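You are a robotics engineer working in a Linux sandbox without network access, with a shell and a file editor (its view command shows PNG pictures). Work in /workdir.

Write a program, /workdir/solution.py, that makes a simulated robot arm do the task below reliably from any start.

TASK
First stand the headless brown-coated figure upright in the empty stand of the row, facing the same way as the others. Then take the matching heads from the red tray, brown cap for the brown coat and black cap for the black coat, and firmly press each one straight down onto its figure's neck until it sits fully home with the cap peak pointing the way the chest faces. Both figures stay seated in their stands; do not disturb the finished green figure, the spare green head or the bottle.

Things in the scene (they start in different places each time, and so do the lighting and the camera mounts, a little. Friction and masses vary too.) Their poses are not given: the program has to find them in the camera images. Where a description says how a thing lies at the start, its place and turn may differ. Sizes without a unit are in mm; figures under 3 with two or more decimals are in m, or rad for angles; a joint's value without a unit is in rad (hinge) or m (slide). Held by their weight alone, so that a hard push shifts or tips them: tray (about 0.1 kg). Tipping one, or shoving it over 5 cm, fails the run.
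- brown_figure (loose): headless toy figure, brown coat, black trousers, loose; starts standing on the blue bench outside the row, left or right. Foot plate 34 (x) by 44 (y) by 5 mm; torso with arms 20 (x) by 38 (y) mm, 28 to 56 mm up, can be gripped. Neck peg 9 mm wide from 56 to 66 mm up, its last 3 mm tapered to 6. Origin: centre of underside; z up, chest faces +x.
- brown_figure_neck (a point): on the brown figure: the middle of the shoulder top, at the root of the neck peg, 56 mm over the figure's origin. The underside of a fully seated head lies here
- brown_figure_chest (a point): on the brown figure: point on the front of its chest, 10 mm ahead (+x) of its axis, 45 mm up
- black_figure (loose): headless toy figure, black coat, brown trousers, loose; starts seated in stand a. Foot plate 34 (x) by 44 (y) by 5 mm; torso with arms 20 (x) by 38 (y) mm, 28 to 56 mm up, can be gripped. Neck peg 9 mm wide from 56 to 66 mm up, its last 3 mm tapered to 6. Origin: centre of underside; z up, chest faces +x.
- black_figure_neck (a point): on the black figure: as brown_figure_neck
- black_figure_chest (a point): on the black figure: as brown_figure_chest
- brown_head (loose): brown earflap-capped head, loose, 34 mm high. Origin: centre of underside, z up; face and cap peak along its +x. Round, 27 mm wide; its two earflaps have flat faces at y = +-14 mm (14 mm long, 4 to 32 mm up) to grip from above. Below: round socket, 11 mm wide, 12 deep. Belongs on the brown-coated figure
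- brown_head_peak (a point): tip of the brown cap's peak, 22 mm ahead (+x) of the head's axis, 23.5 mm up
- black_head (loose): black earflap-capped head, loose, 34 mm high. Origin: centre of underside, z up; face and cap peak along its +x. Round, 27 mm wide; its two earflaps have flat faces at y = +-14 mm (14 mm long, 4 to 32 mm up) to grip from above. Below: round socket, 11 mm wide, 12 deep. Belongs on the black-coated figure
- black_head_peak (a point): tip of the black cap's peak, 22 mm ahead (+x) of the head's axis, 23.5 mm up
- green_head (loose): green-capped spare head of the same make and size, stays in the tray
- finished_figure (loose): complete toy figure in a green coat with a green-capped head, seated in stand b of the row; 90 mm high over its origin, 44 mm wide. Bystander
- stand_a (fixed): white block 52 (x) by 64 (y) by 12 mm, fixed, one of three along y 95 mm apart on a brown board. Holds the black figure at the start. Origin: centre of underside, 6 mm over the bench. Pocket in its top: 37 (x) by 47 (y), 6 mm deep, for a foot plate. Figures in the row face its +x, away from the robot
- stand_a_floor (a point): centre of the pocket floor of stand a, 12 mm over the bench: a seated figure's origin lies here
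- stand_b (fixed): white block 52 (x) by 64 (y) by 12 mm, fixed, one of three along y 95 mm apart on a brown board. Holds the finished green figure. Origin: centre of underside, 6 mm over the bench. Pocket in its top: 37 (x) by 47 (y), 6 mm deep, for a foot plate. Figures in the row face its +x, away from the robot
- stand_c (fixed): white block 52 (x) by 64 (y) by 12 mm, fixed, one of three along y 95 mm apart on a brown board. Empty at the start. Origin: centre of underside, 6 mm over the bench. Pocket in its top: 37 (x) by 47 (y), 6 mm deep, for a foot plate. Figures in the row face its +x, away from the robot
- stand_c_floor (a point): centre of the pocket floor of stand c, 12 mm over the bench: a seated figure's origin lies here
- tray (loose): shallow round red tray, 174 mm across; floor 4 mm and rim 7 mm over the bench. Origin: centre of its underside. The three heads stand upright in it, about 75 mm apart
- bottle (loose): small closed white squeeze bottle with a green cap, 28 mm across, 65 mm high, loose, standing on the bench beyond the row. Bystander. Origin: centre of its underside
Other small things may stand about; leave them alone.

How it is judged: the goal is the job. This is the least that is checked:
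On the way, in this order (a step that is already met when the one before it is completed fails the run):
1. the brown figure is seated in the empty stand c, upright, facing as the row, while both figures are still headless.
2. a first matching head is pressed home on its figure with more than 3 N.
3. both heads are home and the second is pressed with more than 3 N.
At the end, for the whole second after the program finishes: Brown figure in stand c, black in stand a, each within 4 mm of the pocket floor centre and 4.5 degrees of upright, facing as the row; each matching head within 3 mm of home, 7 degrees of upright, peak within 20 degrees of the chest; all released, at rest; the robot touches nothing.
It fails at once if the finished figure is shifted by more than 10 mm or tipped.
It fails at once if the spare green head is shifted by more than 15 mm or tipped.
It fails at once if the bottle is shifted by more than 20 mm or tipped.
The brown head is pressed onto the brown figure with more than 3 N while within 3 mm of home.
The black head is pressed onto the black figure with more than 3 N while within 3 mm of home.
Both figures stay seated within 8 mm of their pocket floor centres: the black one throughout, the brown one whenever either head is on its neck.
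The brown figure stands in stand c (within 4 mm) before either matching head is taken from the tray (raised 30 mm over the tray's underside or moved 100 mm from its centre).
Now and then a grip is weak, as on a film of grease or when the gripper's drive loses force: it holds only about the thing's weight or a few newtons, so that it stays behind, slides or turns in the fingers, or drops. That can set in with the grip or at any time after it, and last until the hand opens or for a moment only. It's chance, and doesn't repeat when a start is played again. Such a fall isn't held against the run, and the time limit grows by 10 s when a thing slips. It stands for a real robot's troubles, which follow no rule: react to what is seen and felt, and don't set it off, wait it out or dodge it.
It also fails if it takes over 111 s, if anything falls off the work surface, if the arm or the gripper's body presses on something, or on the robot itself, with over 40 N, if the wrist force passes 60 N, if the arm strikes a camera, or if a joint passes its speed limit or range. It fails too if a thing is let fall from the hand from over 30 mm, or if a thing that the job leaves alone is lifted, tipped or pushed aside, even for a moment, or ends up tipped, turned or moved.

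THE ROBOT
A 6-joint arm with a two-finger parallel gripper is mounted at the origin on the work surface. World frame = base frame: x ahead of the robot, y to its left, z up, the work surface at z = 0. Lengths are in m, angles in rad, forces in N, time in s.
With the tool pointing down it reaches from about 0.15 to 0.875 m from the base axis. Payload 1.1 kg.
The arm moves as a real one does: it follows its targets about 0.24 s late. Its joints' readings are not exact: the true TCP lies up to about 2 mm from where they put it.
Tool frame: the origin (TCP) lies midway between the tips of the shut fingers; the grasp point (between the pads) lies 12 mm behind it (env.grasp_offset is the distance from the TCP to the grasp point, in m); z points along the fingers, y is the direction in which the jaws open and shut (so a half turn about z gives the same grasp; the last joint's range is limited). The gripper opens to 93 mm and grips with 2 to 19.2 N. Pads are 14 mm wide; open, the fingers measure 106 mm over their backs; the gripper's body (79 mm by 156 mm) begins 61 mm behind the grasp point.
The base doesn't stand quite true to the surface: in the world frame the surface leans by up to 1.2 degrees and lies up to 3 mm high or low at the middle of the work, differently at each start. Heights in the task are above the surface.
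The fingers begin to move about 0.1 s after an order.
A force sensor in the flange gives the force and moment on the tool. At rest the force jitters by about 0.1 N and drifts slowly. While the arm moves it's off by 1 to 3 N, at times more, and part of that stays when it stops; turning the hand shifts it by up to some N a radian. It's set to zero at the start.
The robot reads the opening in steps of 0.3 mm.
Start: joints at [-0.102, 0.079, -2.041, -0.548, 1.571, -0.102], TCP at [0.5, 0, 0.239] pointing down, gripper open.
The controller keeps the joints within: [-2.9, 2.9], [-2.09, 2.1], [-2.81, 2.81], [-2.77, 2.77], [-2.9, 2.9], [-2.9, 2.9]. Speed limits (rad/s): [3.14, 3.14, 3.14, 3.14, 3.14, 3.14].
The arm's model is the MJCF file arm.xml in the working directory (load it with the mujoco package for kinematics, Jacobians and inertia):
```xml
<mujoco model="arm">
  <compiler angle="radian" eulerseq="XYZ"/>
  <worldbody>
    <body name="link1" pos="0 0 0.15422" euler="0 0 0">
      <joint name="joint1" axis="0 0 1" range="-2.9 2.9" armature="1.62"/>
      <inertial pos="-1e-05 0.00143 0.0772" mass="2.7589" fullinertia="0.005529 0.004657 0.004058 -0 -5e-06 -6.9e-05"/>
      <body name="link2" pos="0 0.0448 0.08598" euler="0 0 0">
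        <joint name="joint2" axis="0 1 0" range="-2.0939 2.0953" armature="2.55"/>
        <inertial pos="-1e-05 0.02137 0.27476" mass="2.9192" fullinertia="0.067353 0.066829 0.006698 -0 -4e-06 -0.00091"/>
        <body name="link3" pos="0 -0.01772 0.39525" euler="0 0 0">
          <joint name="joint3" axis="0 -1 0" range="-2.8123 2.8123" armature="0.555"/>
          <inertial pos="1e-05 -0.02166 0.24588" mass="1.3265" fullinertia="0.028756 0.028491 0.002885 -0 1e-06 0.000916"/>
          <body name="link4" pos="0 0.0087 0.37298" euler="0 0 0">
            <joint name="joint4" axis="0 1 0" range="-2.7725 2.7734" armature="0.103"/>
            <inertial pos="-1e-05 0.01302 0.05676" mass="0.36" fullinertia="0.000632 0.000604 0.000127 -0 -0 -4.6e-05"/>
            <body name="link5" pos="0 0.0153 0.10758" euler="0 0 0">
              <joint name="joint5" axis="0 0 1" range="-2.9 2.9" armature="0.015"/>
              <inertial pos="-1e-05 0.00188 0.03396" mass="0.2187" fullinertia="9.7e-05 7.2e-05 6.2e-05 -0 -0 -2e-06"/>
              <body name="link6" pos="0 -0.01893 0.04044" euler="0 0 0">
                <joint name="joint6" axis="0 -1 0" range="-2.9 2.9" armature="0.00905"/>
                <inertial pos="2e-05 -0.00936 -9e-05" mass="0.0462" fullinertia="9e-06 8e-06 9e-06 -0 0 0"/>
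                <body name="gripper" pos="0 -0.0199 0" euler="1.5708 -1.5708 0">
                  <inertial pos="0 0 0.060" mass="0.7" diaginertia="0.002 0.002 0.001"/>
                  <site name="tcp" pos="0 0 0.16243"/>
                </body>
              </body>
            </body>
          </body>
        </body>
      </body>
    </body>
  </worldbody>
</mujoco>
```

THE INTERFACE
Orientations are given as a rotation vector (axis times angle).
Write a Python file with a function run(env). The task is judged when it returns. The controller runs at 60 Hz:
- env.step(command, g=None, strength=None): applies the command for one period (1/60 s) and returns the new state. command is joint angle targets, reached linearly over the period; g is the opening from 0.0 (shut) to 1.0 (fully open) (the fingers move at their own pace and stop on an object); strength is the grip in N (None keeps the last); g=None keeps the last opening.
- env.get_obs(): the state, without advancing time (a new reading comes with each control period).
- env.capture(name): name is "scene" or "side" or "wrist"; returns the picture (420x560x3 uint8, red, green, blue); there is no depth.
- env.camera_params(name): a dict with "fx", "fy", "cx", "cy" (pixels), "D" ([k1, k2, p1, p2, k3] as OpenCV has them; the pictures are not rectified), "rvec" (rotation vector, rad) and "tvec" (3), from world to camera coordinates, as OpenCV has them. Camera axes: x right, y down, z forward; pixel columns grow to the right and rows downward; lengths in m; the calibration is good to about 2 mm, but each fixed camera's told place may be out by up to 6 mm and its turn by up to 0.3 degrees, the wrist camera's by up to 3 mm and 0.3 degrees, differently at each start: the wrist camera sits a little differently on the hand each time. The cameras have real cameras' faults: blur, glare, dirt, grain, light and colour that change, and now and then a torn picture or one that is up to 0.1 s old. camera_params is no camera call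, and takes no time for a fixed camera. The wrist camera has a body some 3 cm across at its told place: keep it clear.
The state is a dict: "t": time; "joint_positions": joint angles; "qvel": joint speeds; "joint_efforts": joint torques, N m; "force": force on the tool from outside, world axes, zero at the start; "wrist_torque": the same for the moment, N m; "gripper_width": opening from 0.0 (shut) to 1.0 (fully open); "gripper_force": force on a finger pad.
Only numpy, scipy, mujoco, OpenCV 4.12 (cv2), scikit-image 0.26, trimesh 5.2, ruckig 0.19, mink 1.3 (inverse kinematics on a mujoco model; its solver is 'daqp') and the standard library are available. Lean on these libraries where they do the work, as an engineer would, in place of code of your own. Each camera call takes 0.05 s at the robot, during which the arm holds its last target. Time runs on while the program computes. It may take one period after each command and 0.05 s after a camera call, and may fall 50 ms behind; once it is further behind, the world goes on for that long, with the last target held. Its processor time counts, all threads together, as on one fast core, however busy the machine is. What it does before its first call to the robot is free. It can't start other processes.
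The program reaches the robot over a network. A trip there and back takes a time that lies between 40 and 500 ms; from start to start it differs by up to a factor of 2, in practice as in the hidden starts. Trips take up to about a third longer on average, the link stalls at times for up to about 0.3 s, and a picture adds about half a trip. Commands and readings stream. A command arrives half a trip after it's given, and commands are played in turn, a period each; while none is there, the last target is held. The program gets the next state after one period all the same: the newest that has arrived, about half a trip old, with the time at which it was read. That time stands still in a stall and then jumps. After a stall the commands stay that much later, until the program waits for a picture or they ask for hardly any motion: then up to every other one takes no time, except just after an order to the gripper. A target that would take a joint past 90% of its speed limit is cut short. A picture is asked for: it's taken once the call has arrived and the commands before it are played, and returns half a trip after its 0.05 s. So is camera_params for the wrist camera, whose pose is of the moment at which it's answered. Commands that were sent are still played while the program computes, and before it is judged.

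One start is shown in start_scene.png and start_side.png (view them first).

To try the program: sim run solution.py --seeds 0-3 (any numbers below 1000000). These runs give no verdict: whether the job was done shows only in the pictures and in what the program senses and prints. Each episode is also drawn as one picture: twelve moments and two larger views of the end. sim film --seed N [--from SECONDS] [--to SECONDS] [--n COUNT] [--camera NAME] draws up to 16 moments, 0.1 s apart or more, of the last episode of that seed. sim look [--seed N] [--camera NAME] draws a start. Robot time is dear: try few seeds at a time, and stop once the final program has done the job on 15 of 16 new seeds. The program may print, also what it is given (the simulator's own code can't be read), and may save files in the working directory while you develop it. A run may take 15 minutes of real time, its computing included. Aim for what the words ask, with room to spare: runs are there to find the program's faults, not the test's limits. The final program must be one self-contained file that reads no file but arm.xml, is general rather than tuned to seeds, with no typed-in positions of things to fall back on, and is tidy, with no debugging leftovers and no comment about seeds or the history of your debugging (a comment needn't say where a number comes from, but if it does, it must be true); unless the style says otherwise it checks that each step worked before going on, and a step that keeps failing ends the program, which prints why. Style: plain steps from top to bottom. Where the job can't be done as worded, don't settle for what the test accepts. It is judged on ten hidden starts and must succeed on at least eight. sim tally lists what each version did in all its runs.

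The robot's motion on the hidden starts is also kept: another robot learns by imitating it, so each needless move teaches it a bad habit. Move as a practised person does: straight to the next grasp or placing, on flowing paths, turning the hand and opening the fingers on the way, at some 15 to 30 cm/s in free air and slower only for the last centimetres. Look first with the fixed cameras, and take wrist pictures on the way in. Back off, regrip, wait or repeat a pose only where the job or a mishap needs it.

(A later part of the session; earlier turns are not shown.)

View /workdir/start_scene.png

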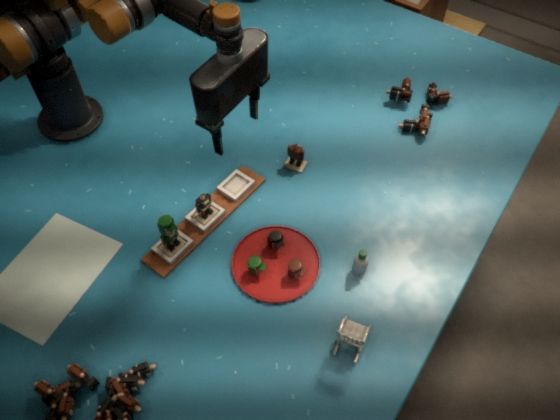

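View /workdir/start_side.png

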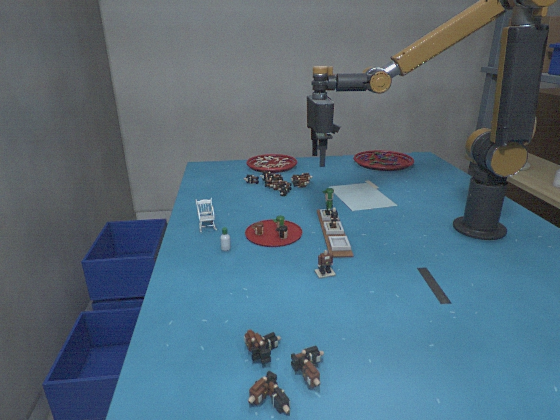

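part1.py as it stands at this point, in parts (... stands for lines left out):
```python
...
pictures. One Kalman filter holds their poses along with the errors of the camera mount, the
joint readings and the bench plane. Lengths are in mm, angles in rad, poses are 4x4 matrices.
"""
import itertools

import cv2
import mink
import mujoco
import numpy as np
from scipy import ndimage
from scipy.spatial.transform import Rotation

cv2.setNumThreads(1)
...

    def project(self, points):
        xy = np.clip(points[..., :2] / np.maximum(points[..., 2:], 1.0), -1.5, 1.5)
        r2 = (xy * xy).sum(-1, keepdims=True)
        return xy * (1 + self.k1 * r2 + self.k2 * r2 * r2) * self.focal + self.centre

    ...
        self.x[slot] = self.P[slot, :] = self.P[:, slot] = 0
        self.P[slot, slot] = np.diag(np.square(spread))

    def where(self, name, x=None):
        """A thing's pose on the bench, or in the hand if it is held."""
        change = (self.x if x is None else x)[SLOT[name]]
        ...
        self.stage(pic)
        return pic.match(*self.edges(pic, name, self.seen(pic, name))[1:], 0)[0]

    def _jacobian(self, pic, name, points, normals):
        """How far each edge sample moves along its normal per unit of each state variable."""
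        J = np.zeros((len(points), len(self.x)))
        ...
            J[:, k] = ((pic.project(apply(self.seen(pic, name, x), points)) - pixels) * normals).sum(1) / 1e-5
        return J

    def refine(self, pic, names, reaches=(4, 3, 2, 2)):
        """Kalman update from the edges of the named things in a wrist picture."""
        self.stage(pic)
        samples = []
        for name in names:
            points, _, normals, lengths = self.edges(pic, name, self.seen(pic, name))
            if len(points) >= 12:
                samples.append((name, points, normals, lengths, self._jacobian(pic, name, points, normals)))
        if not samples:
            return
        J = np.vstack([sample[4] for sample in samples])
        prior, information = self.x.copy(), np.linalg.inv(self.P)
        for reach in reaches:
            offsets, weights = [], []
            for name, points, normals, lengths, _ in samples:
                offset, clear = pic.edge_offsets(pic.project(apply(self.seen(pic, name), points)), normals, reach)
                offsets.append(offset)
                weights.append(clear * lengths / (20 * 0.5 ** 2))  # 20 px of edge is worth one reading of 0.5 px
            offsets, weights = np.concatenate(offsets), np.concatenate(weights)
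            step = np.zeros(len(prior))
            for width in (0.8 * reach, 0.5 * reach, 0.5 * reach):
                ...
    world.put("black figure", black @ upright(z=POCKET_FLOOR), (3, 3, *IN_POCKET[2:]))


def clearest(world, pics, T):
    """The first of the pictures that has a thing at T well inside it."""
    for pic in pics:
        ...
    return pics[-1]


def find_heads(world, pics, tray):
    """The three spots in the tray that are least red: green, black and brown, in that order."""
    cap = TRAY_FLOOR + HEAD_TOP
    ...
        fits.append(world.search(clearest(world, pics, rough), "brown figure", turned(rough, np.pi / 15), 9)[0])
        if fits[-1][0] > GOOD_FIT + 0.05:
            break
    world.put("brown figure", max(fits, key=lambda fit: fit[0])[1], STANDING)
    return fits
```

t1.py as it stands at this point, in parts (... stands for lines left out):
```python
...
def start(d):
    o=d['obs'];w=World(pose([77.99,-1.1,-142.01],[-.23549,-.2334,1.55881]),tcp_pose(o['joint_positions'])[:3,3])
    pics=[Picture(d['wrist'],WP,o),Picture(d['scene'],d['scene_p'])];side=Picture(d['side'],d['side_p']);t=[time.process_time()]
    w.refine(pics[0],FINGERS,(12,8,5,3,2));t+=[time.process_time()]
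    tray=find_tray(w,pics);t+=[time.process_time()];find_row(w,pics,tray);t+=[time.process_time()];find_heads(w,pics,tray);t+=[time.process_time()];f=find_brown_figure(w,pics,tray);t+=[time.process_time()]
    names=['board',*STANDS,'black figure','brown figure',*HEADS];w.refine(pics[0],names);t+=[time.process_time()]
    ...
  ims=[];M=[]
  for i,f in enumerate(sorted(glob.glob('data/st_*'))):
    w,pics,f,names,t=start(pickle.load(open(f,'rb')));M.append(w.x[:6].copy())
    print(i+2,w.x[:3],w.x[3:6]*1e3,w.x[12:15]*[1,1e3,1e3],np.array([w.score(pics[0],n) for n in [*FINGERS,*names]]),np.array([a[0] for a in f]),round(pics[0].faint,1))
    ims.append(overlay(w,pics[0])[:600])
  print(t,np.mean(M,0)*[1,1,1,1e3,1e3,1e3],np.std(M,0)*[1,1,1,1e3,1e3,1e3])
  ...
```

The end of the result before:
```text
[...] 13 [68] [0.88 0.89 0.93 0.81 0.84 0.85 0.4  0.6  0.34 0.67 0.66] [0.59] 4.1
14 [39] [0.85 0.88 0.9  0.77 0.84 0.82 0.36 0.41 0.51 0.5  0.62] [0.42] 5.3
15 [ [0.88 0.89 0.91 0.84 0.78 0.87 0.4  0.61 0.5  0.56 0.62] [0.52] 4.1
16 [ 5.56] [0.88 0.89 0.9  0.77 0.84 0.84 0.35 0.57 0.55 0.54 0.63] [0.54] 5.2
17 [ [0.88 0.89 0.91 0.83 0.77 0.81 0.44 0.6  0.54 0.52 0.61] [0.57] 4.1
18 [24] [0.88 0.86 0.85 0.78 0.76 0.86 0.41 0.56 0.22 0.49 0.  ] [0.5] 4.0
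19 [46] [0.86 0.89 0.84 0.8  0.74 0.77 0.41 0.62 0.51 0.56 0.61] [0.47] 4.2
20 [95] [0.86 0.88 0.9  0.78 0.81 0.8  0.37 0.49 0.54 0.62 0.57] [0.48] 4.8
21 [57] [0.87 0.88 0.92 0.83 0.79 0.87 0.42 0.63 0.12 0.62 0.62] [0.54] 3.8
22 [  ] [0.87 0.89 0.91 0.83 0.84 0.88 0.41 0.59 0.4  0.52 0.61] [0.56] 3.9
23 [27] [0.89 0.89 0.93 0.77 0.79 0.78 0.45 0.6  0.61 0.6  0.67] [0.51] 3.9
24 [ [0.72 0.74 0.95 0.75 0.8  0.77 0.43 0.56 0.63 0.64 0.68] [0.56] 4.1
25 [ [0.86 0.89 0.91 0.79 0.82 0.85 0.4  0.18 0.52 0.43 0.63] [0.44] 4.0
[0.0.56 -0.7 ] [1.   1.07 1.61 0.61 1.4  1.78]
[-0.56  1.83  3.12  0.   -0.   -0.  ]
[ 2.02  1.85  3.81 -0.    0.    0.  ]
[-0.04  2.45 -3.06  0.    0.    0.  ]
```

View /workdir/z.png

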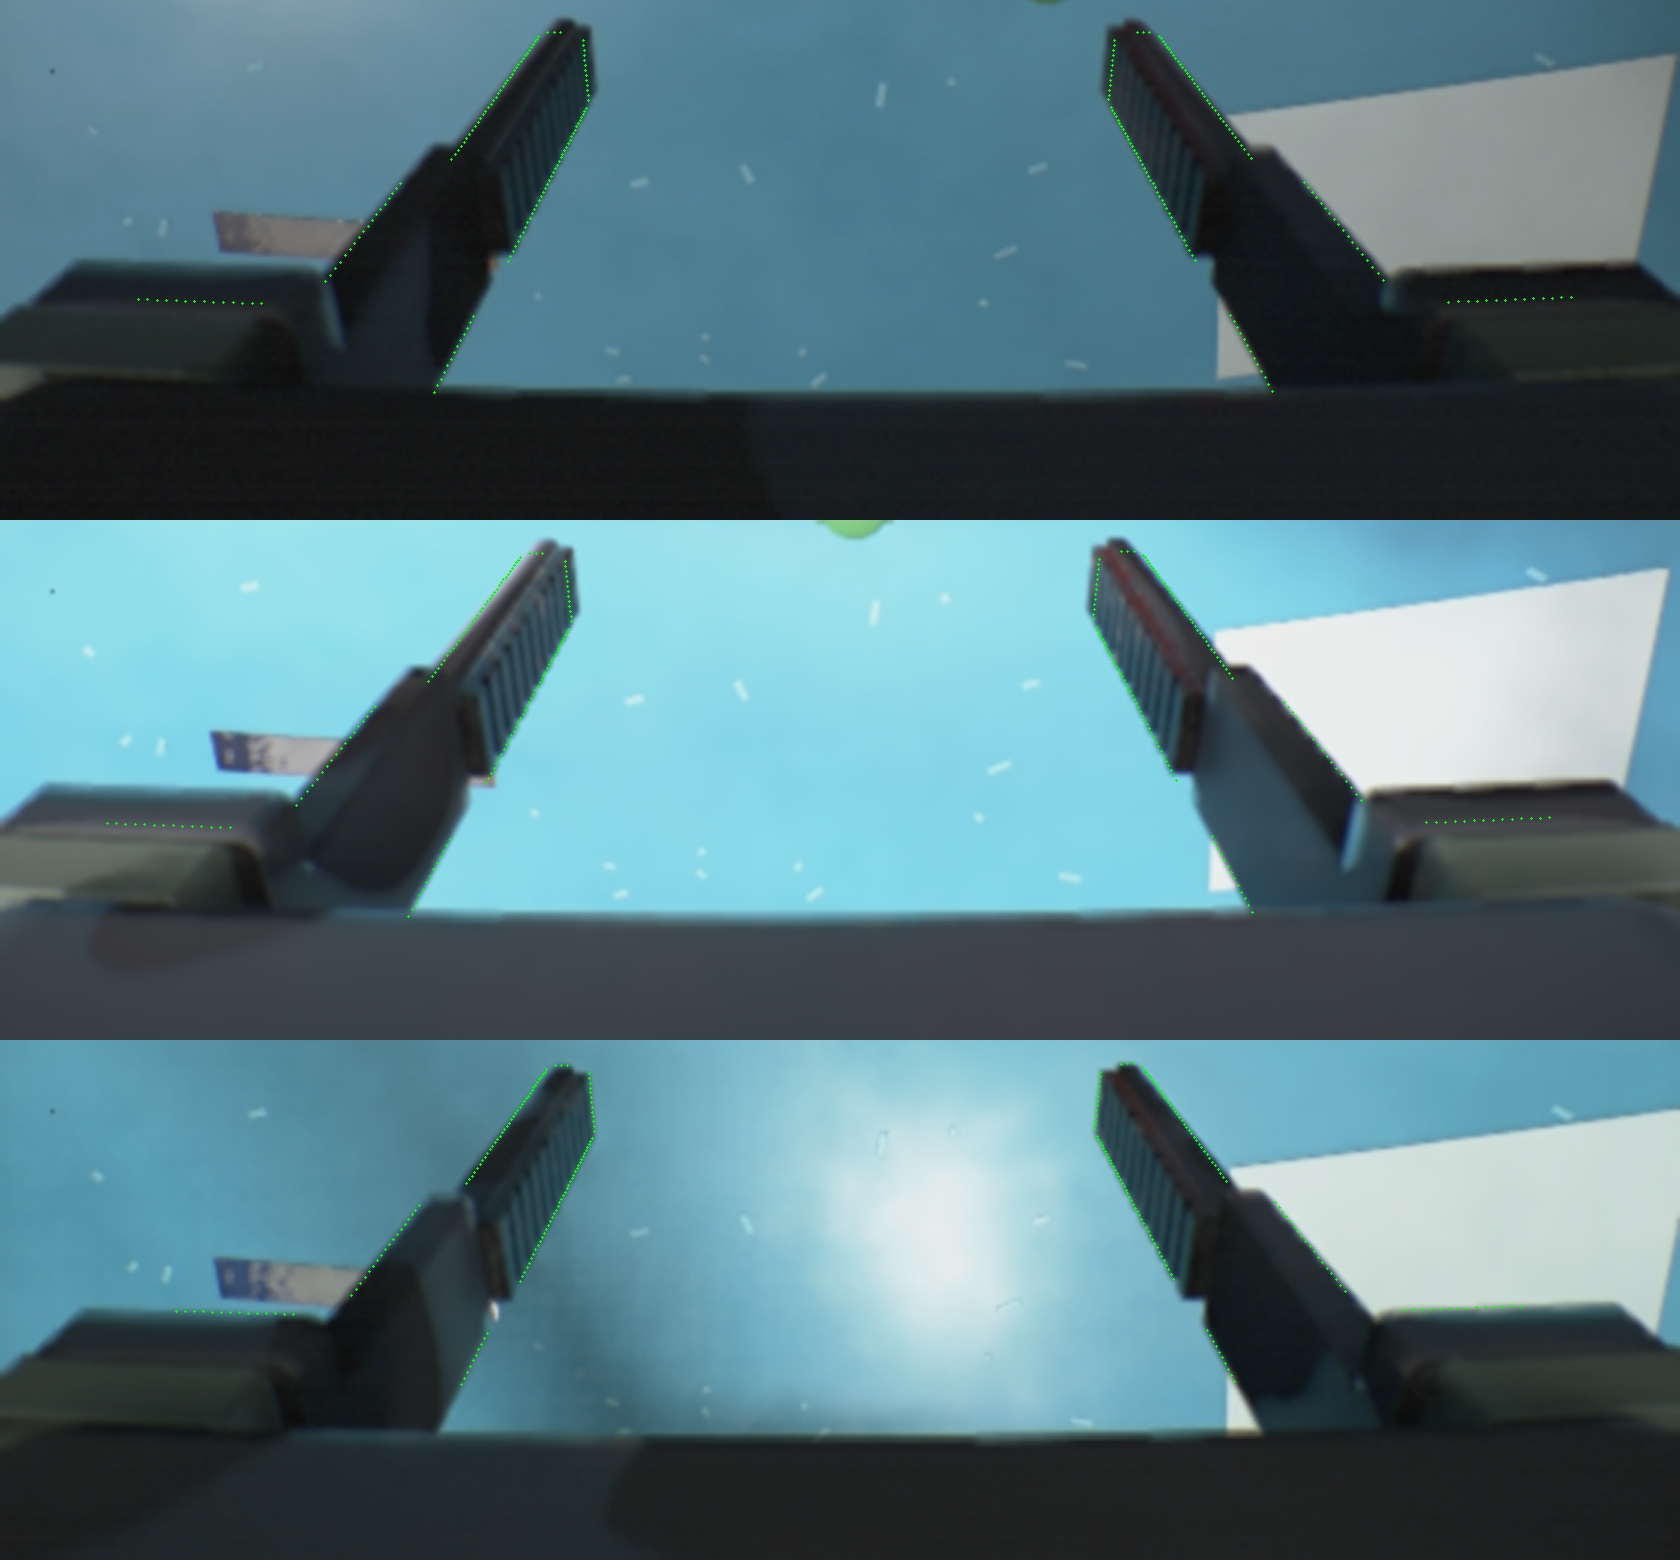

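```bash
cd /workdir; python - <<'E'
s=open('part1.py').read()
a=s.index("    def _jacobian(");b=s.index("        if not samples:")
s=s[:a]+'''    def refine(self, pic, names, reaches=(4, 3, 2, 2)):
        """Kalman update from the edges of the named things in a wrist picture."""
        self.stage(pic)
        varied = self.x + 1e-5 * np.eye(len(self.x))
        cameras = {held: [self.camera_from(pic, held, x) for x in varied[:BENCH.stop]] for held in (False, True)}
        samples = []
        for name in names:
            held = name in self.in_hand
            camera, T = self.camera_from(pic, held), self.placed(pic, name)
            points, pixels, normals, lengths = self.edges(pic, name, camera @ T)
            if len(points) < 12:
                continue
            # How far each edge sample moves along its normal per unit of each state variable.
            poses = [c @ T for c in cameras[held]] + [camera @ self.placed(pic, name, x) for x in varied[SLOT[name]]]
            moved = pic.project(np.array([apply(p, points) for p in poses])) - pixels
            J = np.zeros((len(points), len(self.x)))
            J[:, np.r_[:BENCH.stop, SLOT[name]]] = np.einsum("kij,ij->ik", moved, normals) / 1e-5
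            samples.append((name, points, normals, lengths, J))
'''+s[b:]
a=s.index("    def seen(");b=s.index("    def _show")
s=s[:a]+'''    def placed(self, pic, name, x=None):
        """As `where`, but with the fingers as far open as they were for the picture."""
        if name in FINGERS:
            return pose((0, FINGERS[name] * pic.state["gripper_width"] * FULL_OPENING / 2, 0))
        return self.where(name, x)

    def seen(self, pic, name):
        """A thing's pose in the picture's camera."""
        return self.camera_from(pic, name in self.in_hand) @ self.placed(pic, name)

'''+s[b:]
s=s.replace('''    def where(self''','''    def drift(self):
        """The joint readings' errors differ a little from one arm pose to the next."""
        self.P[JOINTS, JOINTS] += np.eye(6) * 0.0004 ** 2

    def where(self''')
s=s.replace('''    world.put("brown figure", max(fits, key=lambda fit: fit[0])[1], STANDING)
    return fits''','''    world.put("brown figure", max(fits, key=lambda fit: fit[0])[1], STANDING)''')
s=s.replace("(xy * xy).sum(-1, keepdims=True)","xy[..., :1] ** 2 + xy[..., 1:] ** 2")
open('part1.py','w').write(s)
t=open('t1.py').read().replace("(12,8,5,3,2)","(24,16,8,4,2,2)").replace("np.array([a[0] for a in f]),","");open('t1.py','w').write(t)
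E
OMP_NUM_THREADS=1 python t1.py | tail -26 | cut -c1-130
cat > part2.py <<'E'


# ------------------------------------------------------------------ moving

FLIP = pose(turn=(np.pi, 0, 0))   # from an upright pose to a hand that points down
WRIST_LIMIT = 2.87
ARM_SIDE_OFFSET = 51.0            # the hand lies this far beside the arm's vertical plane
SAFE_HEIGHT = 76.0                # clears the bottle and other small things
GRIP_FORCE = 15.0


def smooth(u):
    """Minimum-jerk progress from 0 to 1."""
    u = np.clip(u, 0, 1)
    return u ** 3 * (10 - 15 * u + 6 * u * u)


def duration(distance, turn=0.0):
    return max(0.35 + abs(distance) / 230, 0.35 + abs(turn) / 1.5)


def base_angle(T):
    return np.arctan2(T[1, 3], T[0, 3]) - np.arcsin(ARM_SIDE_OFFSET / np.hypot(T[0, 3], T[1, 3]))


def wrist_angle(T):
    """The last joint's angle with the hand at T."""
    return wrap(base_angle(T) - yaw_of(T))


def to_vector(T):
    """x, y, z, yaw, pitch, roll of a hand pose, the yaw unwrapped as the last joint must take it."""
    _, pitch, roll = Rotation.from_matrix((T @ FLIP)[:3, :3]).as_euler("ZYX")
    return np.r_[T[:3, 3], base_angle(T) - np.clip(wrist_angle(T), -WRIST_LIMIT, WRIST_LIMIT), pitch, roll]


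def to_pose(vector):
    return pose(vector[:3], Rotation.from_euler("ZYX", vector[3:]).as_rotvec()) @ FLIP


def raised(T, height):
    return nudged(T, (0, 0, height))


class Arm:
    """Moves the hand through poses over the bench, and watches that what it holds stays held."""

    def __init__(self, env, world):
        self.env, self.world = env, world
        self.state = env.get_obs()
        self.joints = np.array(self.state["joint_positions"])
        self.opening, self.held_width = FULL_OPENING, None
        self.forces = collections.deque([self.state["force"]], maxlen=6)
        self.configuration = mink.Configuration(ARM)
        self.task = mink.FrameTask("tcp", "site", position_cost=1.0, orientation_cost=0.3)
        self.limits = [mink.ConfigurationLimit(ARM, min_distance_from_limits=0.015)]

    def commanded(self):
        return self.world.hand({"joint_positions": self.joints})

    def measured(self):
        return self.world.hand(self.state)

    def width(self):
        return self.state["gripper_width"] * FULL_OPENING

    def force(self):
        return np.mean(self.forces, axis=0)

    def step(self, vector=None):
        """One control period, toward a new hand pose or else holding the last."""
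        if vector is not None:
            x = self.world.x
            target = self.world.bench(x) @ to_pose(vector)
            target[:3, 3] /= 1000
            self.task.set_target(mink.SE3.from_matrix(target))
            self.configuration.update(self.joints + x[JOINTS])
            for _ in range(2):
                change = mink.solve_ik(self.configuration, [self.task], 1.0, "daqp", 1e-9, limits=self.limits)
                self.configuration.integrate_inplace(change, 1.0)
            self.joints = self.configuration.q - x[JOINTS]
        self.state = self.env.step(self.joints, self.opening / FULL_OPENING, GRIP_FORCE)
        self.forces.append(self.state["force"])
        if self.held_width is not None and self.width() < self.held_width - 5:
            self.held_width = None
            raise Slipped

    def wait(self, seconds):
        for _ in range(round(seconds / PERIOD)):
            self.step()

    def follow(self, path):
        """Play a path. If the load is lost on the way, brake along the path before passing that on."""
        for i, vector in enumerate(path):
            try:
                self.step(vector)
            except Slipped:
                lost_at = self.measured()
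                for k in i + np.cumsum(np.linspace(1, 0, 18)):
                    self.step([np.interp(k, np.arange(len(path)), column) for column in path.T])
                raise Slipped(lost_at) from None

    def travel(self, goal, obstacles, hanging=0.0):
        """Rise, cross and sink in one flowing move, the quickest that passes over all obstacles.

        Obstacles are rows of x, y, top; `hanging` is how far the load reaches below the fingertips.
        """
        start, end = to_vector(self.commanded()), to_vector(goal)
        change = end - start
        cross = duration(np.hypot(*change[:2]), np.abs(change[3:]).max())
        options = []
        for extra, lead, trail in itertools.product((0, 10, 20, 35, 55, 80), (0, 0.3, 0.5, 0.7, 1), (0, 0.3, 0.6, 1)):
            top = max(start[2], end[2]) + extra
            rise, sink = (duration(top - z) if top > z else 1e-3 for z in (start[2], end[2]))
            total = max(lead * rise + cross + trail * sink, rise + sink)
            options.append((total + extra / 200, top, rise, lead * rise, total - trail * sink, sink, total))
        for _, top, rise, leave, arrive, sink, total in sorted(options):
            t = np.arange(PERIOD, total + PERIOD, PERIOD)
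            progress = smooth((t - leave) / (arrive - leave))
            path = start + np.outer(progress, change)
            if lead_free := top == start[2] and leave < 1e-2 and total - arrive < 1e-2:
                sink = total
            path[:, 2] = (start[2] + (top - start[2]) * smooth(t / rise)
                          + (end[2] - top) * smooth((t - total) / sink + 1))
            swept = np.hypot(*change[:2]) + 30 * abs(change[3])
            aside = np.minimum(progress, 1 - progress) * swept   # from the vertical of the nearer end
            near = np.linalg.norm(path[:, None, :2] - obstacles[:, :2], axis=2) < 58
            needed = np.maximum((near * (obstacles[:, 2] + 8)).max(1) * (aside > 3), SAFE_HEIGHT * (aside > 25))
            if (path[:, 2] - hanging >= needed)[aside > 3].all():
                break
        self.follow(path)

    def glide_path(self, goal, seconds):
        """A move mainly up or down; any sideways correction is done in its first part."""
        start, end = to_vector(self.commanded()), to_vector(goal)
        u = np.arange(1, round(seconds / PERIOD) + 1) / round(seconds / PERIOD)
        path = start + np.outer(smooth(u / 0.55), end - start)
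        path[:, 2] = start[2] + (end[2] - start[2]) * smooth(u)
        return path

    def glide(self, goal, seconds):
        self.follow(self.glide_path(goal, seconds))

    def press(self, home, force):
        """Lower the load to `home` until it pushes with `force`.

        Returns the height over `home` at which it first met resistance, and whether the force was reached.
        """
        zero, met = self.force()[2], None
        start, vector = to_vector(self.commanded()), to_vector(home)
        level, drop = vector[2], start[2] - vector[2] - 0.5
        steps = round((0.7 + drop / 55) / PERIOD) if drop > 2 else 0
        for u in np.arange(1, steps + 1) / max(steps, 1):
            now = start + (vector - start) * smooth(u / 0.4)
            now[2] = start[2] - drop * smooth(1 - (1 - u) ** 1.5)   # slow for the last centimetre
            self.step(now)
            if self.force()[2] - zero > 4:
                break
        # From here the target leads the hand only by what gives the force, however late the readings are.
        vector, firm = to_vector(self.commanded()), 0
        for i in range(round(5 / PERIOD)):
            height, push = self.measured()[2, 3] - level, self.force()[2] - zero
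            if met is None and push > min(force, 3):
                met = height
            firm = firm + 1 if push > force else 0
            if firm * PERIOD > 0.15 or height < -5:
                break
            lead = 0.5 + force / 8 + 0.25 * i * PERIOD
            vector[2] -= np.clip(vector[2] - (level + height - lead), 0, 6 * PERIOD)
            self.step(vector)
        return (height if met is None else met), firm > 0

    def await_fingers(self, done):
        for _ in range(round(2 / PERIOD)):
            self.step()
            if done():
                break

    def close(self):
        """Close the fingers and return the opening at which they stop."""
        before, widths = self.width(), collections.deque(maxlen=5)
        self.opening = 0.0

        def stopped():
            widths.append(self.width())
            return widths[-1] < before - 2 and np.ptp(widths) < 0.4 and (
                self.state["gripper_force"] > 0.5 or widths[-1] < 2)

        self.await_fingers(stopped)
        return self.width()

    def release(self, opening):
        """Let go, easing off the push at the same time."""
        self.held_width, self.opening = None, opening
        self.glide(self.measured(), 0.25)

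    def picture(self, lens, settle=0.45):
        self.wait(settle)
        rgb = self.env.capture("wrist")
        self.state = self.env.get_obs()
        self.world.drift()
        return Picture(rgb, lens, self.state)


# ------------------------------------------------------------------ the steps

Part = collections.namedtuple("Part", "grasp_height grasp_turns width top entry press_force")
# The figure is gripped by chest and back, a head by its earflaps.
FIGURE_PART = Part(38.0, (np.pi / 2, -np.pi / 2), 20.0, FIGURE_TOP, STAND_TOP - POCKET_FLOOR, 2.0)
HEAD_PART = Part(15.0, (0.0, np.pi), 28.0, HEAD_TOP, FIGURE_TOP - SHOULDER, 7.0)
PARTS = {"brown figure": FIGURE_PART, "brown head": HEAD_PART, "black head": HEAD_PART}
SEATS = {"brown figure": ("stand c", POCKET_FLOOR), "brown head": ("brown figure", SHOULDER),
         "black head": ("black figure", SHOULDER)}
TOPS = {"brown figure": FIGURE_TOP, "black figure": FIGURE_TOP, "green figure": 91.0,
        **dict.fromkeys(HEADS, HEAD_TOP)}
TRACKED = ["board", *STANDS, "black figure", "brown figure", *HEADS]
JAW_ROOM = 22.0
TRIES = 4


def obstacles(world):
    return np.array([world.where(name)[:3, 3] + (0, 0, top) for name, top in TOPS.items()
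                     if name not in world.in_hand])


def seat_of(world, name):
    """The pose that a part has when it is home."""
    support, height = SEATS[name]
    return world.where(support) @ upright(z=height)


def apart(A, B):
    return np.linalg.norm(A[:3, 3] - B[:3, 3])


def update(world, pic, sure=()):
    """Refine the things that are sure to be where expected, and any others that look it."""
    names = list(sure)
    for name in TRACKED:
        if name in sure or name in world.in_hand:
            continue
        if name in HEADS and world.P[SLOT[name], SLOT[name]][5, 5] > 0.1 ** 2:   # not yet seen from the wrist
            if not shows(world, pic, world.where(name)):
                continue
            locate(world, pic, name, turned(world.where(name), np.pi / 12), 14)
        if world.search(pic, name, [world.where(name)], 2)[0][0] > GOOD_FIT:
            names.append(name)
    world.refine(pic, names)


def locate(world, pic, name, guesses, reach):
    """Search for a standing thing; start its estimate afresh if it is not where it was thought to be."""
    score, found = world.search(pic, name, guesses, reach)[0]
    if score > GOOD_FIT and (apart(found, world.where(name)) > 2.5 or angle_between(found, world.where(name)) > 0.15):
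        world.put(name, found, STANDING)
    return score > GOOD_FIT


def survey(env):
    """Find everything from the starting pose. Returns the world and the wrist camera's lens."""
    for _ in range(TRIES):
        scene = Picture(env.capture("scene"), env.camera_params("scene"))
        rgb, lens = env.capture("wrist"), env.camera_params("wrist")
        wrist = Picture(rgb, lens, env.get_obs())
        hand = tcp_pose(wrist.state["joint_positions"])
        world = World(inverse(wrist.told @ hand), hand[:3, 3])
        world.refine(wrist, FINGERS, (24, 16, 8, 4, 2, 2))   # the fingers show how the camera really sits
        pics = [wrist, scene]
        tray = find_tray(world, pics)
        find_row(world, pics, tray)
        find_heads(world, pics, tray)
        find_brown_figure(world, pics, tray)
        loose = [name for name in ("brown figure", *HEADS) if shows(world, wrist, world.where(name))]
        world.refine(wrist, ["board", *STANDS, "black figure", *loose])
        if min(world.score(wrist, name) for name in (*FINGERS, "board", *STANDS)) > 0.6:
            return world, lens
    raise GaveUp("the row and the fingers could not be made out in the first pictures")


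def choose_grasp(arm, name):
    """The hand's pose on the part that needs least turning, and whether it can take the part home."""
    part, T = PARTS[name], arm.world.where(name)
    options = []
    for turn in part.grasp_turns:
        grasp = upright(z=part.grasp_height, yaw=turn) @ FLIP
        now, pick, place = (wrist_angle(p) for p in (arm.commanded(), T @ grasp, seat_of(arm.world, name) @ grasp))
        out_of_reach = [abs(angle) > WRIST_LIMIT + 0.03 for angle in (pick, place)]
        options.append((out_of_reach, abs(pick - now) + abs(place - pick) + 0.5 * abs(place), turn, grasp))
    out_of_reach, _, _, grasp = min(options, key=lambda option: option[:3])
    return grasp, not any(out_of_reach)


def approach(arm, lens, name):
    """Go above a standing part, fingers open, and find it exactly. Returns the grasp as choose_grasp does."""
    world, part = arm.world, PARTS[name]
    arm.opening = part.width + JAW_ROOM
    for _ in range(TRIES):
        hover = world.where(name) @ choose_grasp(arm, name)[0]
        hover[2, 3] = max(SAFE_HEIGHT + 2, world.where(name)[2, 3] + part.top + 20)
        if apart(hover, arm.commanded()) > 5 or angle_between(hover, arm.commanded()) > 0.1:
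            arm.travel(hover, obstacles(world))
        pic = arm.picture(lens)
        if not locate(world, pic, name, turned(world.where(name), np.pi / 15), 16):
            continue
        update(world, pic, [name])
        grasp, reaches_home = choose_grasp(arm, name)
        goal = world.where(name) @ grasp
        if np.hypot(*(goal - hover)[:2, 3]) < 15 and angle_between(goal, hover) < 0.5:
            return grasp, reaches_home
    raise GaveUp(f"the {name} could not be made out from above")


def grip(arm, name, grasp):
    """Move onto the part and close the fingers on it."""
    world, part = arm.world, PARTS[name]
    goal = world.where(name) @ grasp
    arm.glide(goal, 0.4 + apart(goal, arm.commanded()) / 130)
    arm.wait(0.2)
    width = arm.close()
    if abs(width - part.width) > 5:
        raise Slipped(goal)
    # The pads centre the part and square it to the jaws; only its place along them is as it was.
    along, _, depth = (inverse(arm.measured()) @ world.where(name))[:3, 3]
    held = inverse(grasp)
    held[:3, 3] = along, 0, depth
    world.put(name, held, GRIPPED, in_hand=True)
    arm.held_width = width


def let_go(arm, name, spread):
    arm.world.put(name, arm.measured() @ arm.world.where(name), spread)
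    arm.release(PARTS[name].width + JAW_ROOM)


def turn_in_place(arm, name):
    """Turn a part whose way round is beyond the wrist's range, to take it again from the other side."""
    start = arm.commanded()
    goal = nudged(start, turn=(0, 0, np.copysign(0.9, yaw_of(start))))
    arm.glide(raised(start, 4), 0.3)
    arm.glide(raised(goal, 4), 1.4)
    arm.press(goal, 1.5)
    let_go(arm, name, STANDING)
    arm.wait(0.2)


def pick(arm, lens, name):
    grasp, reaches_home = approach(arm, lens, name)
    grip(arm, name, grasp)
    if not reaches_home:
        turn_in_place(arm, name)
        grip(arm, name, approach(arm, lens, name)[0])


def sight_load(world, pic, name):
    """Find the part in the fingers, where it may have slid or turned. Returns whether it was found."""
    expected = world.where(name)
    score, found = world.search(pic, name, [expected], 6)[0]
    if score > GOOD_FIT + 0.1 and apart(found, expected) < 1.3:
        return True
    pivot = pose((0, 0, -6))
    guesses = [pivot @ pose(turn=(0, pitch, 0)) @ inverse(pivot) @ nudged(expected, (0, 0, slide))
               for pitch in np.arange(-0.6, 0.61, 0.12) for slide in (-6, 0, 6, 12)]
    best, found = world.search(pic, name, guesses, 6)[0]
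    if best > score + 0.03 or apart(found, expected) >= 1.3:
        found[1, 3] = expected[1, 3]
        world.put(name, found, SHIFTED_IN_GRIP, in_hand=True)
    return best > GOOD_FIT


def place(arm, lens, name):
    """Carry the held part above its seat, sight both, and press it in. Returns whether the push was firm."""
    world, part, support = arm.world, PARTS[name], SEATS[name][0]

    def home():
        return seat_of(world, name) @ inverse(world.where(name))

    for _ in range(TRIES):
        hover = raised(home(), 50)
        if apart(hover, arm.commanded()) > 5 or angle_between(hover, arm.commanded()) > 0.1:
            arm.travel(hover, obstacles(world), hanging=world.where(name)[2, 3])
        pic = arm.picture(lens)
        if not sight_load(world, pic, name):
            continue
        update(world, pic, [name, support])
        if world.score(pic, support) < GOOD_FIT - 0.1 or angle_between(home(), hover) > 0.2:
            continue
        met, firm = arm.press(home(), part.press_force)
        if met < part.entry - 3:
            return firm
        print(f"the {name} caught {met:.1f} mm short of home; sighting it again")
    raise GaveUp(f"the {name} would not go onto the {support}")


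def is_home(arm, lens, name):
    """Check with a picture, the fingers still around it, that the released part sits on its seat."""
    world = arm.world
    for settle in (0.15, 0.0):
        pic = arm.picture(lens, settle)
        seat = seat_of(world, name)
        score, found = world.search(pic, name, turned(seat, 0.15, 0.6), 12)[0]
        if score > GOOD_FIT and apart(found, seat) < 2.5 and angle_between(found, seat) < 0.2:
            world.put(name, seat, IN_POCKET)
            update(world, pic, [name])
            return True
    return False


def install(arm, lens, name):
    """Bring one part home, taking it again if it slips or does not end up there."""
    world, part = arm.world, PARTS[name]
    for _ in range(TRIES):
        try:
            pick(arm, lens, name)
            firm = place(arm, lens, name)
            grasp = inverse(world.where(name))
            let_go(arm, name, UNSURE)
            for _ in range(TRIES):
                if not is_home(arm, lens, name):
                    raise Slipped(arm.measured())
                if firm or part is FIGURE_PART:
                    print(f"the {name} is home")
                    return
                print(f"the fingers slid on the {name}; gripping and pressing it again")
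                grasp = choose_grasp(arm, name)[0]
                grip(arm, name, grasp)
                firm = arm.press(arm.commanded(), part.press_force)[1]
                let_go(arm, name, UNSURE)
        except Slipped as slip:
            print(f"the {name} is neither held nor home; looking for it")
            recover(arm, lens, name, slip.args[0] if slip.args else arm.measured())
    raise GaveUp(f"the {name} could not be brought home in {TRIES} tries")


def recover(arm, lens, name, lost_at):
    world = arm.world
    arm.held_width, arm.opening = None, PARTS[name].width + JAW_ROOM
    world.put(name, upright(*lost_at[:2, 3], TRAY_FLOOR * (name in HEADS), yaw_of(lost_at)), STANDING)
    hover = lost_at.copy()
    hover[2, 3] = 150
    arm.travel(hover, obstacles(world))
    arm.picture(lens)
    arm.env.capture("scene")
    raise GaveUp("lost")


def run(env):
    try:
        world, lens = survey(env)
        arm = Arm(env, world)
        install(arm, lens, "brown figure")
        install(arm, lens, "brown head")
        install(arm, lens, "black head")
        arm.glide(raised(arm.commanded(), 55), 0.7)
        arm.wait(0.3)
    except GaveUp as reason:
        print(f"gave up: {reason}")
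E
python - <<'E'
s=open('part1.py').read()
s=s.replace("import itertools","import collections\nimport itertools").replace("from scipy import ndimage\n","")
a=s.index("def clearest(");b=s.index("def find_heads")
s=s[:a]+'''def shows(world, pic, T):
    """Whether a small thing at T lies well inside the picture."""
    corners = list(itertools.product((-12, 12), (-12, 12), (0, 40)))
    return in_view(world, pic, pic.project(apply(world.camera_from(pic, False) @ T, corners))).all()


def clearest(world, pics, T):
    return next((pic for pic in pics if shows(world, pic, T)), pics[-1])


'''+s[b:]
open('part1.py','w').write(s)
E
cat part1.py part2.py > solution.py
cat > devtail.py <<'E'


# ---- development recorder
import pickle, time
_run = run
REC = dict(steps=[], pics=[], ev=[])
class _Env:
    def __init__(s, e): s.e = e
    def __getattr__(s, k): return getattr(s.e, k)
    def step(s, q, g=None, st=None):
        o = s.e.step(q, g, st); REC['steps'].append((np.array(q), g, o)); return o
    def capture(s, n):
        im = s.e.capture(n); REC['pics'].append(dict(cam=n, im=im, o=s.e.get_obs(), P=s.e.camera_params(n) if n != 'wrist' else None)); return im
_E = [None]
def _t(): return _E[0].get_obs()['t']
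def _p(*a): print('%5.1f' % _t(), *a)
np.set_printoptions(precision=2, suppress=True, linewidth=170)
_refine = World.refine
def _ref(w, pic, names, *a):
    b = {n: w.where(n) for n in names}; x0 = w.x[:15].copy()
    pre = (w.x.copy(), w.P.copy(), dict(w.base), set(w.in_hand))
    _refine(w, pic, names, *a)
    r = [p for p in REC['pics'] if p['cam'] == 'wrist'][-1]
    r.update(pre=pre, post=(w.x.copy(), w.P.copy(), dict(w.base), set(w.in_hand)), names=list(names), mount=w.told_mount, middle=w.middle)
    n = list(names)[0]
    if n in PARTS: _p('  see', n, 'd', (w.where(n) - b[n])[:3, 3], '%.1fdeg' % np.degrees(angle_between(w.where(n), b[n])), 'sc %.2f' % w.score(pic, n), 'n', len(names), 'bench %.1f' % w.x[12])
World.refine = _ref
_press = Arm.press
def _pr(arm, home, f):
    i = len(REC['steps']); z = arm.force(); c = (home - arm.commanded())[:2, 3]; r = _press(arm, home, f)
    F = np.array([s[2]['force'] for s in REC['steps'][i:]]) - z; REC['ev'].append(('press', i, len(REC['steps']), home, arm.world.x.copy()))
    _p('  press corr', c, 'met %.2f firm %s end %.2f' % (*r, arm.measured()[2, 3] - home[2, 3]), 'Fmax', abs(F).max(0), 'T %.1f' % (len(F) / 60)); return r
Arm.press = _pr
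_close = Arm.close
def _cl(arm):
    r = _close(arm); _p('  grip w %.1f F %.1f q6 %.2f' % (r, arm.state['gripper_force'], arm.joints[5])); return r
Arm.close = _cl
def run(env):
    _E[0] = env; name = 'runs/%d.pkl' % (time.time_ns() // 10**6 % 10**9)
    try: _run(_Env(env))
    finally:
        _p('end', name); pickle.dump(REC, open(name, 'wb'))
E
mkdir -p runs; cat solution.py devtail.py > dev.py; sim run dev.py --seeds 0-1
```

```text
2 [-0.24  0.67  0.39] [0.55 0.97 0.48] [-2.99 -2.03 -8.21] [0.87 0.88 0.92 0.78 0.8  0.87 0.4  0.58 0.5  0.57 0.6 ] 3.9
3 [-0.68  3.36 -1.81] [ 0.52 -0.9  -2.54] [0.29 7.34 3.46] [0.88 0.89 0.91 0.81 0.79 0.83 0.43 0.59 0.5  0.6  0.62] 4.3
4 [-0.04  2.45 -3.07] [2.11 0.68 1.5 ] [ 3.43  0.81 13.89] [0.87 0.89 0.91 0.77 0.79 0.86 0.42 0.57 0.6  0.59 0.6 ] 4.5
5 [-0.36 -1.11 -1.48] [ 1.37 -1.77 -3.28] [-0.93  8.36  1.76] [0.88 0.85 0.91 0.77 0.8  0.82 0.38 0.59 0.56 0.52 0.  ] 4.0
6 [-0.97  0.33  1.52] [1.47 0.05 1.01] [ 1.89 -6.94 12.24] [0.88 0.88 0.85 0.76 0.73 0.81 0.4  0.49 0.44 0.58 0.57] 6.6
7 [ 0.81  0.8  -0.27] [1.71 0.3  0.62] [0.78 5.68 5.39] [0.88 0.89 0.91 0.8  0.84 0.88 0.43 0.61 0.58 0.53 0.68] 3.9
8 [-1.1   0.54  0.32] [ 0.37 -1.47 -0.6 ] [-0.01 -4.   10.19] [0.87 0.89 0.87 0.77 0.81 0.78 0.46 0.61 0.46 0.57 0.6 ] 4.4
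9 [ 1.18  0.14 -0.12] [ 1.49 -2.16 -3.46] [-0.22 -3.46 11.14] [0.89 0.88 0.89 0.76 0.8  0.88 0.44 0.55 0.53 0.61 0.63] 4.1
10 [ 1.55 -0.24 -2.33] [1.57 1.85 1.09] [ 2.46  2.5  13.09] [0.88 0.89 0.91 0.78 0.83 0.81 0.46 0.62 0.48 0.58 0.6 ] 4.2
11 [-0.54 -1.07 -2.02] [ 0.86 -2.81 -2.74] [-2.38 -6.71 -3.08] [0.86 0.89 0.87 0.76 0.75 0.81 0.38 0.59 0.52 0.56 0.67] 5.0
12 [0.22 1.33 1.39] [ 0.55 -0.28 -0.13] [-0.47 -5.28 -2.73] [0.88 0.88 0.9  0.79 0.82 0.87 0.41 0.57 0.47 0.51 0.6 ] 4.8
13 [-1.31  0.31  0.94] [ 0.18 -2.2  -1.96] [ 1.09  2.78 11.64] [0.88 0.89 0.93 0.81 0.84 0.85 0.4  0.6  0.35 0.67 0.66] 4.1
14 [-0.7  -0.54 -0.33] [ 0.9  -0.22  0.35] [-0.86 -5.87  4.51] [0.85 0.88 0.9  0.77 0.84 0.82 0.37 0.4  0.52 0.5  0.62] 5.3
15 [2.44 1.02 1.12] [ 1.25  1.23 -0.46] [-1.74  6.52  3.05] [0.88 0.89 0.91 0.83 0.78 0.87 0.4  0.61 0.5  0.56 0.6 ] 4.1
16 [ 0.59 -1.04  0.69] [ 0.9  -1.46 -1.98] [  1.89 -10.77   5.77] [0.88 0.89 0.9  0.77 0.84 0.84 0.35 0.57 0.55 0.54 0.62] 5.2
17 [0.65 2.06 1.64] [ 0.25 -2.3  -3.51] [-0.26  6.05 -2.14] [0.88 0.89 0.91 0.83 0.77 0.81 0.44 0.6  0.54 0.52 0.61] 4.1
18 [-0.36 -1.46  1.21] [ 0.17 -1.36 -2.19] [-0.13  0.11 -9.2 ] [0.88 0.86 0.85 0.78 0.76 0.86 0.41 0.56 0.22 0.49 0.  ] 4.0
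19 [-0.06  0.9   0.49] [ 1.22 -0.71  0.87] [ 0.23 -9.62 -6.26] [0.86 0.89 0.84 0.8  0.74 0.77 0.41 0.63 0.51 0.56 0.61] 4.2
20 [ 1.52 -0.11 -0.68] [-0.1  -0.07 -2.56] [-0.56  4.75 -1.01] [0.86 0.88 0.9  0.78 0.81 0.8  0.37 0.49 0.53 0.62 0.57] 4.8
21 [0.07 1.73 0.31] [ 1.48 -1.95 -1.22] [  2.49 -10.47  17.64] [0.87 0.88 0.92 0.82 0.79 0.87 0.42 0.63 0.13 0.62 0.62] 3.8
22 [-0.33  0.08 -1.76] [ 0.75 -0.68  1.11] [-0.37 -7.54  7.98] [0.87 0.89 0.91 0.83 0.84 0.88 0.41 0.59 0.39 0.52 0.61] 3.9
23 [-0.2  -0.33  1.72] [ 1.34 -2.1  -3.18] [ 1.52 -7.46  5.25] [0.89 0.89 0.93 0.77 0.8  0.78 0.44 0.6  0.61 0.6  0.67] 3.9
24 [ 1.96  3.37 -1.26] [-0.19  1.62  0.71] [ 0.2  10.8  -1.28] [0.87 0.89 0.95 0.74 0.8  0.76 0.45 0.56 0.64 0.64 0.68] 4.1
25 [ 1.64 -0.49 -0.47] [1.14 1.36 1.62] [ 1.27 -4.83 19.44] [0.86 0.89 0.91 0.79 0.82 0.85 0.4  0.18 0.52 0.43 0.62] 4.0
[0.03 0.02 0.22 0.17 0.12 0.09] [ 0.24  0.53 -0.16  0.91 -0.6  -0.85] [1.01 1.3  1.35 0.6  1.36 1.75]
seed 0: ran (34.15 s, 0.94 s of it while the program computed)
  peaks (forces smoothed over 0.04 s; joint_speed as a share of its limit): {'wrist_N': 10.75, 'joint_speed': 0.67}
  printed:
      2.9   see brown figure d [1.13 0.53 0.01] 0.3deg sc 0.59 n 7 bench 2.0
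      4.4   grip w 19.9 F 15.0 q6 -0.55
      7.1   see brown figure d [-0.34  0.08 -0.08] 0.7deg sc 0.44 n 9 bench 2.4
     10.1   press corr [-0.79 -0.87] met -0.76 firm True end -0.82 Fmax [1.28 1.15 5.7 ] T 3.0
     10.9   see brown figure d [ 0.25 -0.54 -0.  ] 1.2deg sc 0.43 n 6 bench 2.4
    the brown figure is home
     13.3   see brown head d [-0.42  0.15  0.05] 0.5deg sc 0.58 n 7 bench 2.4
     14.8   grip w 27.8 F 15.0 q6 0.86
     17.2   see brown head d [-0.32  0.06 -0.14] 0.6deg sc 0.54 n 8 bench 2.2
     20.4   press corr [ 0.03 -0.04] met -1.80 firm True end -1.83 Fmax [2.6  0.76 9.88] T 3.2
     21.2   see brown head d [ 0.98  0.07 -0.01] 0.3deg sc 0.66 n 8 bench 2.0
    the brown head is home
     23.7   see black head d [ 0.1   0.05 -0.02] 0.1deg sc 0.70 n 4 bench 2.0
     25.3   grip w 27.8 F 15.0 q6 -0.40
     27.6   see black head d [-0.12 -0.04 -0.11] 0.4deg sc 0.50 n 9 bench 2.1
     30.9   press corr [-0.85  0.38] met -1.28 firm True end -1.35 Fmax [1.14 0.55 9.78] T 3.3
     31.6   see black head d [ 1.12 -0.26 -0.01] 0.1deg sc 0.60 n 7 bench 1.9
    the black head is home
     32.7 end runs/219648530.pkl
seed 1: ran (35.01 s, 0.94 s of it while the program computed)
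  peaks (forces smoothed over 0.04 s; joint_speed as a share of its limit): {'wrist_N': 9.34, 'joint_speed': 0.71}
  printed:
      3.1   see brown figure d [ 1.31  0.39 -0.03] 0.1deg sc 0.58 n 6 bench 0.5
      4.6   grip w 19.9 F 15.0 q6 1.30
      7.7   see brown figure d [ 0.26  0.04 -0.07] 0.7deg sc 0.46 n 6 bench 0.6
     10.4   press corr [ 0.36 -0.18] met -0.22 firm True end -0.23 Fmax [1.05 1.04 5.65] T 2.7
     11.2   see brown figure d [0.29 0.4  0.  ] 0.6deg sc 0.46 n 6 bench 0.7
    the brown figure is home
     14.4   see brown head d [-0.07  0.15  0.02] 0.5deg sc 0.57 n 4 bench 0.6
     16.0   grip w 27.8 F 15.0 q6 1.07
     18.6   see brown head d [-0.09 -0.01  0.05] 0.3deg sc 0.53 n 7 bench 0.6
     21.3   press corr [0.19 0.06] met -0.29 firm True end -0.31 Fmax [2.2  0.8  8.61] T 2.7
     22.1   see brown head d [ 0.6   0.38 -0.01] 0.3deg sc 0.60 n 7 bench 0.6
    the brown head is home
     24.9   see black head d [ 0.21  0.28 -0.01] 0.0deg sc 0.61 n 2 bench 0.8
     26.5   grip w 27.8 F 15.0 q6 -1.46
     29.1   see black head d [ 0.03 -0.01  0.05] 0.0deg sc 0.46 n 7 bench 0.8
     31.7   press corr [-0.38  0.13] met -0.01 firm True end -0.04 Fmax [2.35 0.87 9.12] T 2.6
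     32.5   see black head d [ 0.71  0.07 -0.  ] 0.1deg sc 0.54 n 7 bench 0.7
    the black head is home
     33.5 end runs/219648827.pkl
seed 0 drawn, picture: /workdir/pics/film_29_0.png
seed 1 drawn, picture: /workdir/pics/film_29_1.png
2 run
```

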